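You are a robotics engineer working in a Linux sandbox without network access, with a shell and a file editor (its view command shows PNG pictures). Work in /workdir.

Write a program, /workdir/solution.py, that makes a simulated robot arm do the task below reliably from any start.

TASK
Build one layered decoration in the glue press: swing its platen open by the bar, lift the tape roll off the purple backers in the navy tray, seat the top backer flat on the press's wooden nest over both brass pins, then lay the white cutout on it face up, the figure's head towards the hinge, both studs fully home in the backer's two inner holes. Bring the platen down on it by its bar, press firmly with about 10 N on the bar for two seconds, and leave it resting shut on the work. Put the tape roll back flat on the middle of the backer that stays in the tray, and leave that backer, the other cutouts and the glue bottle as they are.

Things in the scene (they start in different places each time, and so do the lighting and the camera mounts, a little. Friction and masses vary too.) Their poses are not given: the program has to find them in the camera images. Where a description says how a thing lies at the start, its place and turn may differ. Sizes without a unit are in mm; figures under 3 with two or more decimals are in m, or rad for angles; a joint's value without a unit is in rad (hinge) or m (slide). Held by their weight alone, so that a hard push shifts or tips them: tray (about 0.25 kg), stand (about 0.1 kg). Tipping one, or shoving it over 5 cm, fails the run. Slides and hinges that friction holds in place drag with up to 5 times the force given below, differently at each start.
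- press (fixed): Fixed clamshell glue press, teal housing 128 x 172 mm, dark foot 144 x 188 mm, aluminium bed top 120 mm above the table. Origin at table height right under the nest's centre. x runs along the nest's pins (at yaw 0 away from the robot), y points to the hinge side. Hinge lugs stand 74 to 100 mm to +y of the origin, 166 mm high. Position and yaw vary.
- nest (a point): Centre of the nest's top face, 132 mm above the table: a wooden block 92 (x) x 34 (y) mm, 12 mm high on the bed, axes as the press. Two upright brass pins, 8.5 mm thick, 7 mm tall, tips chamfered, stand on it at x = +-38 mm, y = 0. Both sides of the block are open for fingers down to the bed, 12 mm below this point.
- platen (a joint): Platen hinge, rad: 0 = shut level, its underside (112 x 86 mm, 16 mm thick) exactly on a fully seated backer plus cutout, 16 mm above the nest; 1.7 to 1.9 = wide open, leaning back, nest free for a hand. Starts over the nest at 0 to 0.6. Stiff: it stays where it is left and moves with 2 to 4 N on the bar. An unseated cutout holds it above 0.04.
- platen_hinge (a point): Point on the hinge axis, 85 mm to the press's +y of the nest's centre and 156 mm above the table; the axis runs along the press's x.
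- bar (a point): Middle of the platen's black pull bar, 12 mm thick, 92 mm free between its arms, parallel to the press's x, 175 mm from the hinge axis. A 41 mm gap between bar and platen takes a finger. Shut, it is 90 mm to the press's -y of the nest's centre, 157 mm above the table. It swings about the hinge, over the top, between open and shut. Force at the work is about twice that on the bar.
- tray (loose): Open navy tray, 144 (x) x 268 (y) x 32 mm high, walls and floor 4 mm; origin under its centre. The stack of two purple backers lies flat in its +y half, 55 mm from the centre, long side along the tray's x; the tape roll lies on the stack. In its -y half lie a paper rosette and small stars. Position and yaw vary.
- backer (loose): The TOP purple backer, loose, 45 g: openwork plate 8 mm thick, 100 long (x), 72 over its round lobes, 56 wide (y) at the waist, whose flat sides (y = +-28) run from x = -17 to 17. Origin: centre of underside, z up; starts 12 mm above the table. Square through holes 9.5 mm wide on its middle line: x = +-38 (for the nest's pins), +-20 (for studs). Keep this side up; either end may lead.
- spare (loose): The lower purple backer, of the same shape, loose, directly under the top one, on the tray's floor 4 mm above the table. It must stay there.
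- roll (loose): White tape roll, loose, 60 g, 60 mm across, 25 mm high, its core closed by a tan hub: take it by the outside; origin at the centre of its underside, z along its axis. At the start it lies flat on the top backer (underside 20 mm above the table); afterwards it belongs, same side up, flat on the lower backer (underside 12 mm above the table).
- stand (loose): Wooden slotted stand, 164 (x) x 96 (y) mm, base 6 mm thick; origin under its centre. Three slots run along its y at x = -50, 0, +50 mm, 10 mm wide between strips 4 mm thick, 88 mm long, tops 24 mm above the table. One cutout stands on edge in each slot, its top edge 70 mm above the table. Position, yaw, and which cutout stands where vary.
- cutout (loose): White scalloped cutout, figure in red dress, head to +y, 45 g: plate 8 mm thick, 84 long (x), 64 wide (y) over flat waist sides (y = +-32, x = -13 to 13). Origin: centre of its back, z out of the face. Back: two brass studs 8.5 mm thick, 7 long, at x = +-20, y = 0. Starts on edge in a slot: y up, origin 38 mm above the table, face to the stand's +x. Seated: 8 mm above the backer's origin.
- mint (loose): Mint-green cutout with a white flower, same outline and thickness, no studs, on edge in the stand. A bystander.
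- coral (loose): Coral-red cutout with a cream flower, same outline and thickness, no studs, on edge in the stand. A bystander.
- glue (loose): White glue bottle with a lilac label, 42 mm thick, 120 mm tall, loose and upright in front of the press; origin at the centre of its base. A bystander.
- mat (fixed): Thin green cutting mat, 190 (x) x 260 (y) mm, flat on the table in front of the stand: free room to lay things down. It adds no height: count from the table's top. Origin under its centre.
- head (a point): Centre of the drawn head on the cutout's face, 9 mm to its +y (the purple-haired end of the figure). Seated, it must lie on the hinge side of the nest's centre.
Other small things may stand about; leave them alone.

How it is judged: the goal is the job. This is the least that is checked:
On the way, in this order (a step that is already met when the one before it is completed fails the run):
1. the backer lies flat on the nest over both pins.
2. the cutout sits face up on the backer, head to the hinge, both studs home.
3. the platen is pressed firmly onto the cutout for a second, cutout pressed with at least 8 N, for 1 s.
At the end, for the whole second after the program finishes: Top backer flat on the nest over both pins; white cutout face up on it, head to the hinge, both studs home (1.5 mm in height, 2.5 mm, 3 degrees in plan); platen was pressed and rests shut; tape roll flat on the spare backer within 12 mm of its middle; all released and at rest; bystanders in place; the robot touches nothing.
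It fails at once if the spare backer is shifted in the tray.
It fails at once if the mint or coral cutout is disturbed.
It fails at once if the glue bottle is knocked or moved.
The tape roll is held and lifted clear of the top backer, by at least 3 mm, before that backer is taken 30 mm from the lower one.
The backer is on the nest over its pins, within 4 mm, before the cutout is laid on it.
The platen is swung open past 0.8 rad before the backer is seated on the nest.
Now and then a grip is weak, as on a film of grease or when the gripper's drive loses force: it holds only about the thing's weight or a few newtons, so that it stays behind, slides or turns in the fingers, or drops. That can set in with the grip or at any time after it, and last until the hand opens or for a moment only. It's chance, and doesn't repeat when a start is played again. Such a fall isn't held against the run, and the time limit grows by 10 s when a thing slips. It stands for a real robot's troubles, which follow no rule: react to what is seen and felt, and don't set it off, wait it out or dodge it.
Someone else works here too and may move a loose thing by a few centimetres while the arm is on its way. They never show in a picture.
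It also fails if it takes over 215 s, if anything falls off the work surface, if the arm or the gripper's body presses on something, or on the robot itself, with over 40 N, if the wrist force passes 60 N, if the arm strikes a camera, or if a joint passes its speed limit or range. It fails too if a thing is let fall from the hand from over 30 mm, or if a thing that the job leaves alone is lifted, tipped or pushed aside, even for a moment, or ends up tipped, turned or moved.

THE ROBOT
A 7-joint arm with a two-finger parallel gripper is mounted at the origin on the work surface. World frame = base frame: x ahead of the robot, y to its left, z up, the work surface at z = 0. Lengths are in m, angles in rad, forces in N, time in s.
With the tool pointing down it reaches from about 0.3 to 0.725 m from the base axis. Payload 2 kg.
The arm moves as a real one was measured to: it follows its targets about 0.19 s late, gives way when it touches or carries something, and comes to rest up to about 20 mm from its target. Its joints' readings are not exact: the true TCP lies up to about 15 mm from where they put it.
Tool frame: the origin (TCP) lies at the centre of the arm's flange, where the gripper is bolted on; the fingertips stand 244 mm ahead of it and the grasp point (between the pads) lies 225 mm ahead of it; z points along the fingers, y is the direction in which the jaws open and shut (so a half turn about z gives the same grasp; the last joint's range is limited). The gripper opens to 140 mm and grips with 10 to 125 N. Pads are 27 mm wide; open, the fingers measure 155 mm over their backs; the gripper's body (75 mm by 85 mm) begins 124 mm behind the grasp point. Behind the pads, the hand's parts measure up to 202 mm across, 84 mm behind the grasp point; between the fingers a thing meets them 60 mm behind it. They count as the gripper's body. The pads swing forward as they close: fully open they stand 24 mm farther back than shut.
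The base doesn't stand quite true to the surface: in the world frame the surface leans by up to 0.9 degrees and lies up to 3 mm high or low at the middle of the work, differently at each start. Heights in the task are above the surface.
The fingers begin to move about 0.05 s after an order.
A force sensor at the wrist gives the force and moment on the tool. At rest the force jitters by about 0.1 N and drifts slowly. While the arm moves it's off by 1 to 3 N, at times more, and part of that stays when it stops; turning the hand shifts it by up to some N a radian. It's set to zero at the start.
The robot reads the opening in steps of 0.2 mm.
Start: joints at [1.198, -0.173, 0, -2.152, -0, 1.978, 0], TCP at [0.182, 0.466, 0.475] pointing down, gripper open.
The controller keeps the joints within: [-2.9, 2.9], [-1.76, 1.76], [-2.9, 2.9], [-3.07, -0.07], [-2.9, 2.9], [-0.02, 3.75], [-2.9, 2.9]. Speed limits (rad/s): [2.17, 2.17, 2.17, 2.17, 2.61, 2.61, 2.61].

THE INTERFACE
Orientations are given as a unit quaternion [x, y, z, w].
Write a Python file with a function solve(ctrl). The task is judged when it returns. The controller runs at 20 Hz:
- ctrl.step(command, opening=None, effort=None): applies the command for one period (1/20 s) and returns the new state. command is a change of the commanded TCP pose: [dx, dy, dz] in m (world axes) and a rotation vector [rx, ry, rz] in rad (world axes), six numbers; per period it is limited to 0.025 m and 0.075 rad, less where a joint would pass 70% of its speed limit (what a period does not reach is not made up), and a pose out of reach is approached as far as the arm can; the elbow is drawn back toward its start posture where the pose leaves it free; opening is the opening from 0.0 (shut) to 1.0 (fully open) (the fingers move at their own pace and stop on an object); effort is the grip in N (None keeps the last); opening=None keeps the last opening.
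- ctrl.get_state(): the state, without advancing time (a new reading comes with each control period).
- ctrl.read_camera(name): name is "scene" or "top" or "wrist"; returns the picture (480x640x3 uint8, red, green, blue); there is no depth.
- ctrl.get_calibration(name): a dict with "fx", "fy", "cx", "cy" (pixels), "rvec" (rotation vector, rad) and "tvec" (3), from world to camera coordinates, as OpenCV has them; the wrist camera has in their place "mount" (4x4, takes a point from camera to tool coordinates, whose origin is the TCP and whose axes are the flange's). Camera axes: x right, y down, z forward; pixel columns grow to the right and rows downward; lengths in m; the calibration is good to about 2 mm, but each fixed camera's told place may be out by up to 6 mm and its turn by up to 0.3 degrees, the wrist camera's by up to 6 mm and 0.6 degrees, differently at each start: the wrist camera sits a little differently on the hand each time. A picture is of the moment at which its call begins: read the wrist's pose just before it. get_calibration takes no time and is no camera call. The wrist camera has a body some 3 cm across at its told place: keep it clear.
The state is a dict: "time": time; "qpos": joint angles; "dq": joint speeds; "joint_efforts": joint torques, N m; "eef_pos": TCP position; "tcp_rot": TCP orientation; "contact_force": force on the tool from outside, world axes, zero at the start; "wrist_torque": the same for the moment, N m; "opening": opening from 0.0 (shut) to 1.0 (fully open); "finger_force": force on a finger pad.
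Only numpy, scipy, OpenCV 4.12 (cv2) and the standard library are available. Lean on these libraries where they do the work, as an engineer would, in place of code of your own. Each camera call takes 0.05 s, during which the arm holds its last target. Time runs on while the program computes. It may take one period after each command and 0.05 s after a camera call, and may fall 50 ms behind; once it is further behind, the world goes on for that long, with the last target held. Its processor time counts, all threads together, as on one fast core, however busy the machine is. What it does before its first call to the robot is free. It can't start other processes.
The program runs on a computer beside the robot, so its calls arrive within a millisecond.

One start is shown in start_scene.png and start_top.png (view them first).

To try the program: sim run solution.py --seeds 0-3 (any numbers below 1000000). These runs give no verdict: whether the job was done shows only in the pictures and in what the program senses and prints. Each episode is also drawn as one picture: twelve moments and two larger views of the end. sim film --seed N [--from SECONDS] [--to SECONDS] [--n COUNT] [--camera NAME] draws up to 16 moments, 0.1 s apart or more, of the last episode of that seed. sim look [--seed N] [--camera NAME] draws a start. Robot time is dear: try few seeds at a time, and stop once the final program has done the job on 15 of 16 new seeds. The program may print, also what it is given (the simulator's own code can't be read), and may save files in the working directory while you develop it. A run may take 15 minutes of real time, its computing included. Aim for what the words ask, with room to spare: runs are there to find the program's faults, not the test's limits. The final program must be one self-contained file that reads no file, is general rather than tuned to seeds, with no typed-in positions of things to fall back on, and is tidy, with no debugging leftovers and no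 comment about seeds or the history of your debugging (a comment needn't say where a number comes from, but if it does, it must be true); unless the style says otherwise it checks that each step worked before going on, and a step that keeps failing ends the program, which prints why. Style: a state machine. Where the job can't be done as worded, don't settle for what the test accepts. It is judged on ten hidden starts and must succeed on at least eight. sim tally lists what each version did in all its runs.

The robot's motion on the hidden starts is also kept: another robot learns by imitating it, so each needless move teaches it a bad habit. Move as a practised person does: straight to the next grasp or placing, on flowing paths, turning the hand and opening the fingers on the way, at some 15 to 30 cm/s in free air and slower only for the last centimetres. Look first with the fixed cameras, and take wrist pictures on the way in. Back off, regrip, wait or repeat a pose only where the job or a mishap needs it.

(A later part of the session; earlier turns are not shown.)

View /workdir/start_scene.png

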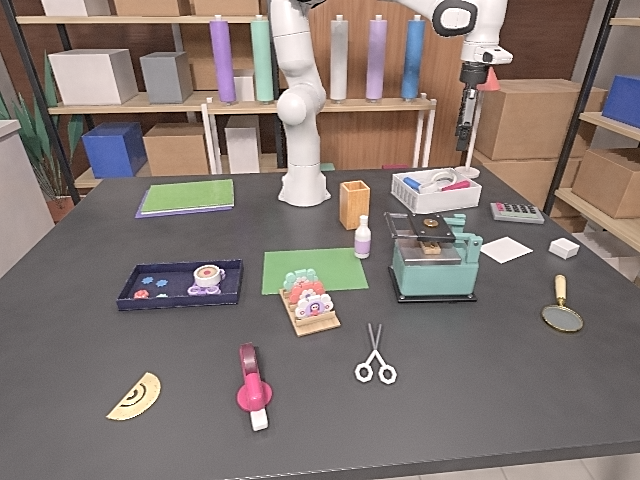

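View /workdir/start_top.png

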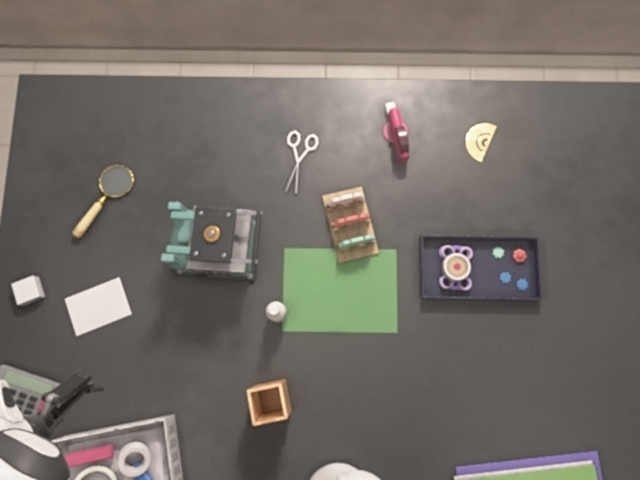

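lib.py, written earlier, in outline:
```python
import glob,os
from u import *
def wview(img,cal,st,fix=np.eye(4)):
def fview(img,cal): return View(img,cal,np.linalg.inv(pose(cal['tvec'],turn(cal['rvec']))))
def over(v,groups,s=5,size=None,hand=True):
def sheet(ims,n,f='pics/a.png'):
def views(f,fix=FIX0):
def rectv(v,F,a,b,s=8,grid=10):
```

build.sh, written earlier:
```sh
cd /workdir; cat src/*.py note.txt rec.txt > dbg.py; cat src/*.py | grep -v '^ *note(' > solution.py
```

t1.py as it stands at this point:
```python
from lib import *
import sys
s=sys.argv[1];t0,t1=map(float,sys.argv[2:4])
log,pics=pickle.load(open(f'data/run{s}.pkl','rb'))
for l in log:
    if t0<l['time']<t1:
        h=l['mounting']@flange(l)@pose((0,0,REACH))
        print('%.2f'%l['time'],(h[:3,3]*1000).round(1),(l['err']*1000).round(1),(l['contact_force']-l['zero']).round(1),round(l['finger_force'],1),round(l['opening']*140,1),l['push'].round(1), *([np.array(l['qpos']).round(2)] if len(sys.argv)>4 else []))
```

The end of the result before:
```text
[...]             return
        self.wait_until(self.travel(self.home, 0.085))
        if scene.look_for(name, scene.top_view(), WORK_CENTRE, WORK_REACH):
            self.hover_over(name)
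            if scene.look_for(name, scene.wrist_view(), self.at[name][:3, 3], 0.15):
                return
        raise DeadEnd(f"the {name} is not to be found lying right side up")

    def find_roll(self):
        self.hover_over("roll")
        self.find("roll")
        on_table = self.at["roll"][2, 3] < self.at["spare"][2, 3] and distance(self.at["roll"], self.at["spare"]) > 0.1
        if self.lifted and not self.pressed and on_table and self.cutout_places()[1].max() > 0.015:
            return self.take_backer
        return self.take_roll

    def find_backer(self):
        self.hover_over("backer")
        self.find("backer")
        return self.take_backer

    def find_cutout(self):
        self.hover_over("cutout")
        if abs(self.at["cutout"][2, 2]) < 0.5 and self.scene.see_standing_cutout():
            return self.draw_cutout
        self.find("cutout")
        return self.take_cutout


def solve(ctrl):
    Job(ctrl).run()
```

```bash
cd /workdir && for S in 45 36; do sed -i -E "s/\"green\": \[\(\(40, [0-9]+, 60\)/\"green\": [((40, $S, 60)/" src/20_vision.py; sh build.sh; echo S=$S; python3 t7.py | cut -c1-200; done
```

```text
S=45
6 ['0.912 0.763 0.935 0.651 0.867 bottle', 'align 0.728 [ 0.01  -0.001  0.013  0.    -0.008 -0.025] 0.026'] {'roll': '222222', 'under': '222', 'backer': '222', 'stand': '222', 'spare': '22'}
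7 ['0.806 0.977 0.956 0.680 0.794 bottle', 'align 0.789 [ 0.01  -0.003  0.009  0.005 -0.011 -0.023] 0.024'] {'roll': '222222', 'under': '222', 'backer': '222', 'stand': '223', 'cutout': '222', 'spare'
8 ['0.900 0.857 0.956 0.742 0.964 bottle', 'align 0.797 [ 0.007 -0.001  0.008  0.002 -0.015 -0.026] 0.026'] {'roll': '222222', 'under': '222', 'backer': '222222', 'stand': '222', 'spare': '22'}
9 ['0.737 0.950 0.847 0.662 0.921 bottle', 'align 0.950 [ 0.001 -0.008  0.01  -0.012 -0.008 -0.019] 0.025'] {'roll': '222222', 'under': '222', 'backer': '222', 'stand': '222', 'cutout': '222', 'spare'
10 ['0.775 0.975 0.957 0.738 0.893 bottle', 'align 0.962 [ 0.009 -0.007  0.011 -0.007 -0.011 -0.018] 0.026'] {'roll': '222222', 'under': '222', 'backer': '222', 'stand': '322', 'spare': '22'}
11 ['0.665 0.867 0.970 0.751 0.765 bottle', 'align 0.882 [ 0.015 -0.002  0.006 -0.003 -0.004 -0.034] 0.034'] {'roll': '-22322', 'under': '22', 'backer': '222322', 'stand': '2222', 'spare': '222'}
12 ['0.718 0.923 0.961 0.731 0.840 bottle', 'align 0.825 [ 0.007 -0.009  0.01  -0.003 -0.004 -0.03 ] 0.027'] {'roll': '222222', 'under': '222', 'backer': '222', 'stand': '223', 'spare': '22'}
13 ['0.818 0.810 0.915 0.750 0.594 bottle', 'align 0.758 [ 0.002 -0.008  0.01   0.     0.    -0.022] 0.027'] {'roll': '222222', 'under': '222', 'backer': '222', 'stand': '223', 'spare': '32'}
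14 ['0.915 0.822 0.957 0.685 0.838 bottle', 'align 0.658 [ 0.009 -0.011  0.009 -0.007 -0.006 -0.032] 0.027'] {'roll': '222222', 'under': '222', 'backer': '222', 'stand': '23', 'cutout': '222', 'spare'
15 ['0.862 0.855 0.946 0.424 0.725 bottle', 'align 0.738 [ 0.01  -0.011  0.009  0.007 -0.001 -0.043] 0.026'] {'roll': '222', 'under': '222', 'backer': '222222'}
16 ['0.904 0.880 0.972 0.764 0.819 bottle', 'align 0.845 [ 0.012 -0.     0.011 -0.005 -0.019 -0.024] 0.037'] {'roll': '222222', 'under': '222', 'backer': '222', 'stand': '233', 'cutout': '222', 'spare
17 ['0.895 0.815 0.952 0.771 0.869 bottle', 'align 0.747 [ 0.015 -0.01   0.009  0.005 -0.008 -0.022] 0.025'] {'roll': '222222', 'under': '222', 'backer': '222222', 'stand': '323', 'cutout': '222', 'sp
18 ['0.912 0.961 0.957 0.765 0.944 bottle', 'align 0.856 [ 0.007 -0.008  0.011 -0.004 -0.02  -0.026] 0.028'] {'roll': '222222', 'under': '222', 'backer': '-22', 'stand': '2333', 'cutout': '222', 'spar
19 ['0.721 0.985 0.942 0.698 0.780 bottle', 'align 0.946 [ 0.    -0.012  0.008  0.003 -0.007 -0.041] 0.027'] {}
20 ['0.874 0.895 0.975 0.752 0.943 bottle', 'align 0.705 [ 0.009  0.001  0.008 -0.002 -0.016 -0.027] 0.026'] {'roll': '222222', 'under': '22', 'backer': '322', 'stand': '323', 'cutout': '222', 'spare'
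21 ['0.932 0.758 0.880 0.680 0.848 bottle', 'align 0.882 [ 0.004 -0.008  0.012 -0.001 -0.004 -0.017] 0.024'] {'roll': '222222', 'under': '222', 'backer': '222', 'stand': '222', 'cutout': '222', 'spare
S=36
6 ['0.912 0.647 0.935 0.651 0.867 bottle', 'align 0.728 [ 0.01  -0.001  0.013 -0.001 -0.007 -0.025] 0.025'] {'roll': '222222', 'under': '222', 'backer': '222', 'stand': '222', 'spare': '22'}
7 ['0.806 0.914 0.956 0.680 0.794 bottle', 'align 0.789 [ 0.01  -0.002  0.01   0.006 -0.011 -0.024] 0.023'] {'roll': '222222', 'under': '222', 'backer': '222', 'stand': '223', 'cutout': '222', 'spare'
8 ['0.900 0.748 0.956 0.742 0.964 bottle', 'align 0.797 [ 0.007 -0.001  0.008  0.001 -0.014 -0.026] 0.029'] {'roll': '222222', 'under': '222', 'backer': '222222', 'stand': '222', 'spare': '22'}
9 ['0.737 0.889 0.847 0.662 0.921 bottle', 'align 0.950 [ 0.001 -0.008  0.01  -0.012 -0.008 -0.019] 0.029'] {'roll': '222222', 'under': '222', 'backer': '222', 'stand': '222', 'cutout': '222', 'spare'
10 ['0.775 0.851 0.957 0.738 0.893 bottle', 'align 0.962 [ 0.009 -0.007  0.011 -0.007 -0.011 -0.018] 0.025'] {'roll': '222222', 'under': '222', 'backer': '222', 'stand': '322', 'spare': '22'}
11 ['0.665 0.787 0.970 0.751 0.765 bottle', 'align 0.882 [ 0.015 -0.002  0.006 -0.001 -0.004 -0.034] 0.026'] {'roll': '-22322', 'under': '22', 'backer': '222322', 'stand': '2222', 'spare': '222'}
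12 ['0.718 0.870 0.961 0.731 0.840 bottle', 'align 0.835 [ 0.007 -0.009  0.01  -0.003 -0.004 -0.028] 0.025'] {'roll': '222222', 'under': '222', 'backer': '222', 'stand': '223', 'spare': '22'}
13 ['0.818 0.736 0.915 0.750 0.594 bottle', 'align 0.768 [ 0.002 -0.008  0.01   0.001 -0.001 -0.022] 0.026'] {'roll': '222222', 'under': '222', 'backer': '222', 'stand': '223', 'spare': '32'}
14 ['0.915 0.798 0.957 0.685 0.838 bottle', 'align 0.658 [ 0.009 -0.011  0.009 -0.007 -0.007 -0.032] 0.026'] {'roll': '222222', 'under': '222', 'backer': '222', 'stand': '23', 'cutout': '222', 'spare'
15 ['0.862 0.829 0.946 0.424 0.725 bottle', 'align 0.747 [ 0.01  -0.011  0.009  0.007  0.    -0.042] 0.024'] {'roll': '222', 'under': '222', 'backer': '222222'}
16 ['0.904 0.796 0.972 0.764 0.819 bottle', 'align 0.853 [ 0.012 -0.     0.011 -0.006 -0.018 -0.023] 0.026'] {'roll': '222222', 'under': '222', 'backer': '222', 'stand': '233', 'cutout': '222', 'spare
17 ['0.895 0.816 0.952 0.771 0.869 bottle', 'align 0.747 [ 0.017 -0.014  0.009  0.005 -0.008 -0.073] 0.024'] {'roll': '222222', 'under': '222', 'backer': '222222', 'stand': '323', 'cutout': '222', 'sp
18 ['0.912 0.902 0.957 0.765 0.944 bottle', 'align 0.854 [ 0.007 -0.008  0.011 -0.004 -0.019 -0.026] 0.025'] {'roll': '222222', 'under': '222', 'backer': '-22', 'stand': '2333', 'cutout': '222', 'spar
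19 ['0.721 0.931 0.942 0.698 0.780 bottle', 'align 0.946 [ 0.    -0.012  0.008  0.001 -0.006 -0.04 ] 0.028'] {}
20 ['0.874 0.879 0.975 0.752 0.943 bottle', 'align 0.705 [ 0.009  0.001  0.008 -0.002 -0.015 -0.027] 0.034'] {'roll': '222222', 'under': '22', 'backer': '322', 'stand': '323', 'cutout': '222', 'spare'
21 ['0.932 0.704 0.880 0.680 0.848 bottle', 'align 0.857 [ 0.004 -0.008  0.012 -0.001 -0.003 -0.018] 0.023'] {'roll': '222222', 'under': '222', 'backer': '222', 'stand': '222', 'cutout': '222', 'spare
```

```bash
cd /workdir && sed -i -E "s/\"green\": \[\(\(40, [0-9]+, 60\)/\"green\": [((40, 45, 60)/" src/20_vision.py; sh build.sh; cat > t8.py <<'E'
from lib import *
for s in range(6,22):
    CLOCK[0]=type('a',(),{'get_state':lambda s:{'time':0}})()
    log,pics=pickle.load(open(f'data/run{s}.pkl','rb'));top=[p for p in pics if p['cam']=='top'][0]
    class C:
        def get_calibration(s,n): return top['cal']
    sc=Scene(C(),None);sc.wrist_view=lambda:0;sc.picture=lambda n:top['img'];sc.survey()
    v=sc.top_view();m=sc.at['mat'];g=search(v,MAT_PATCHES,sc.at['stand'][:3,3],.28,YAWS)[0]
    o=[]
    for radii in ((4,2,2),(7,4,2,2)):
      for dy in (0,-.05,.05):
        f,su=fit_pose(v,mat_edges,g@flat_pose(0,0,0,dy),ON_TABLE,radii=radii);o.append('%.3f/%.2f'%(yaw_of(f),su))
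    print(s,'%.3f'%yaw_of(g),o, '%.2f'%fit_pose(v,stand_edges,sc.at['stand'],ON_TABLE,radii=(2,))[1])
E
python3 t8.py
```

```text
6 0.000 ['0.003/0.67', '0.004/0.67', '0.004/0.67', '0.003/0.67', '0.003/0.67', '0.004/0.67'] 0.92
7 0.000 ['0.002/0.90', '0.002/0.89', '0.002/0.90', '0.003/0.90', '0.002/0.89', '0.003/0.89'] 0.94
8 0.000 ['-0.001/0.83', '-0.002/0.83', '-0.001/0.83', '-0.001/0.83', '-0.001/0.84', '-0.001/0.83'] 0.93
9 0.000 ['-0.003/0.96', '-0.004/0.96', '-0.004/0.96', '-0.003/0.96', '-0.003/0.96', '-0.003/0.96'] 0.93
10 0.000 ['-0.002/0.96', '-0.003/0.96', '-0.003/0.96', '-0.003/0.96', '-0.003/0.96', '-0.003/0.96'] 0.94
11 0.000 ['0.000/0.80', '0.000/0.80', '0.000/0.80', '0.000/0.80', '0.000/0.80', '0.001/0.80'] 0.93
12 0.000 ['0.001/0.83', '0.001/0.83', '0.002/0.83', '0.001/0.83', '0.001/0.83', '0.001/0.83'] 0.94
13 0.000 ['0.001/0.77', '0.000/0.77', '0.001/0.77', '0.000/0.77', '0.001/0.77', '0.001/0.77'] 0.94
14 0.000 ['0.003/0.64', '0.002/0.63', '0.003/0.65', '0.002/0.65', '0.002/0.65', '0.003/0.65'] 0.94
15 0.000 ['0.000/0.77', '0.001/0.77', '0.000/0.77', '0.001/0.76', '0.001/0.77', '0.001/0.77'] 0.91
16 0.000 ['-0.002/0.83', '-0.002/0.84', '-0.001/0.83', '-0.002/0.83', '-0.002/0.83', '-0.002/0.83'] 0.94
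17 0.000 ['-0.001/0.63', '-0.001/0.63', '-0.001/0.63', '-0.001/0.63', '-0.001/0.63', '-0.000/0.63'] 0.91
18 0.000 ['-0.002/0.88', '-0.003/0.88', '-0.003/0.88', '-0.003/0.88', '-0.003/0.88', '-0.002/0.88'] 0.93
19 0.000 ['0.003/0.96', '0.003/0.96', '0.003/0.96', '0.003/0.96', '0.003/0.96', '0.004/0.96'] 0.94
20 0.000 ['0.001/0.72', '0.001/0.73', '0.001/0.71', '0.000/0.71', '0.000/0.73', '0.000/0.72'] 0.94
21 0.000 ['0.001/0.66', '0.001/0.67', '0.001/0.67', '-0.001/0.67', '0.001/0.67', '-0.000/0.67'] 0.84
```

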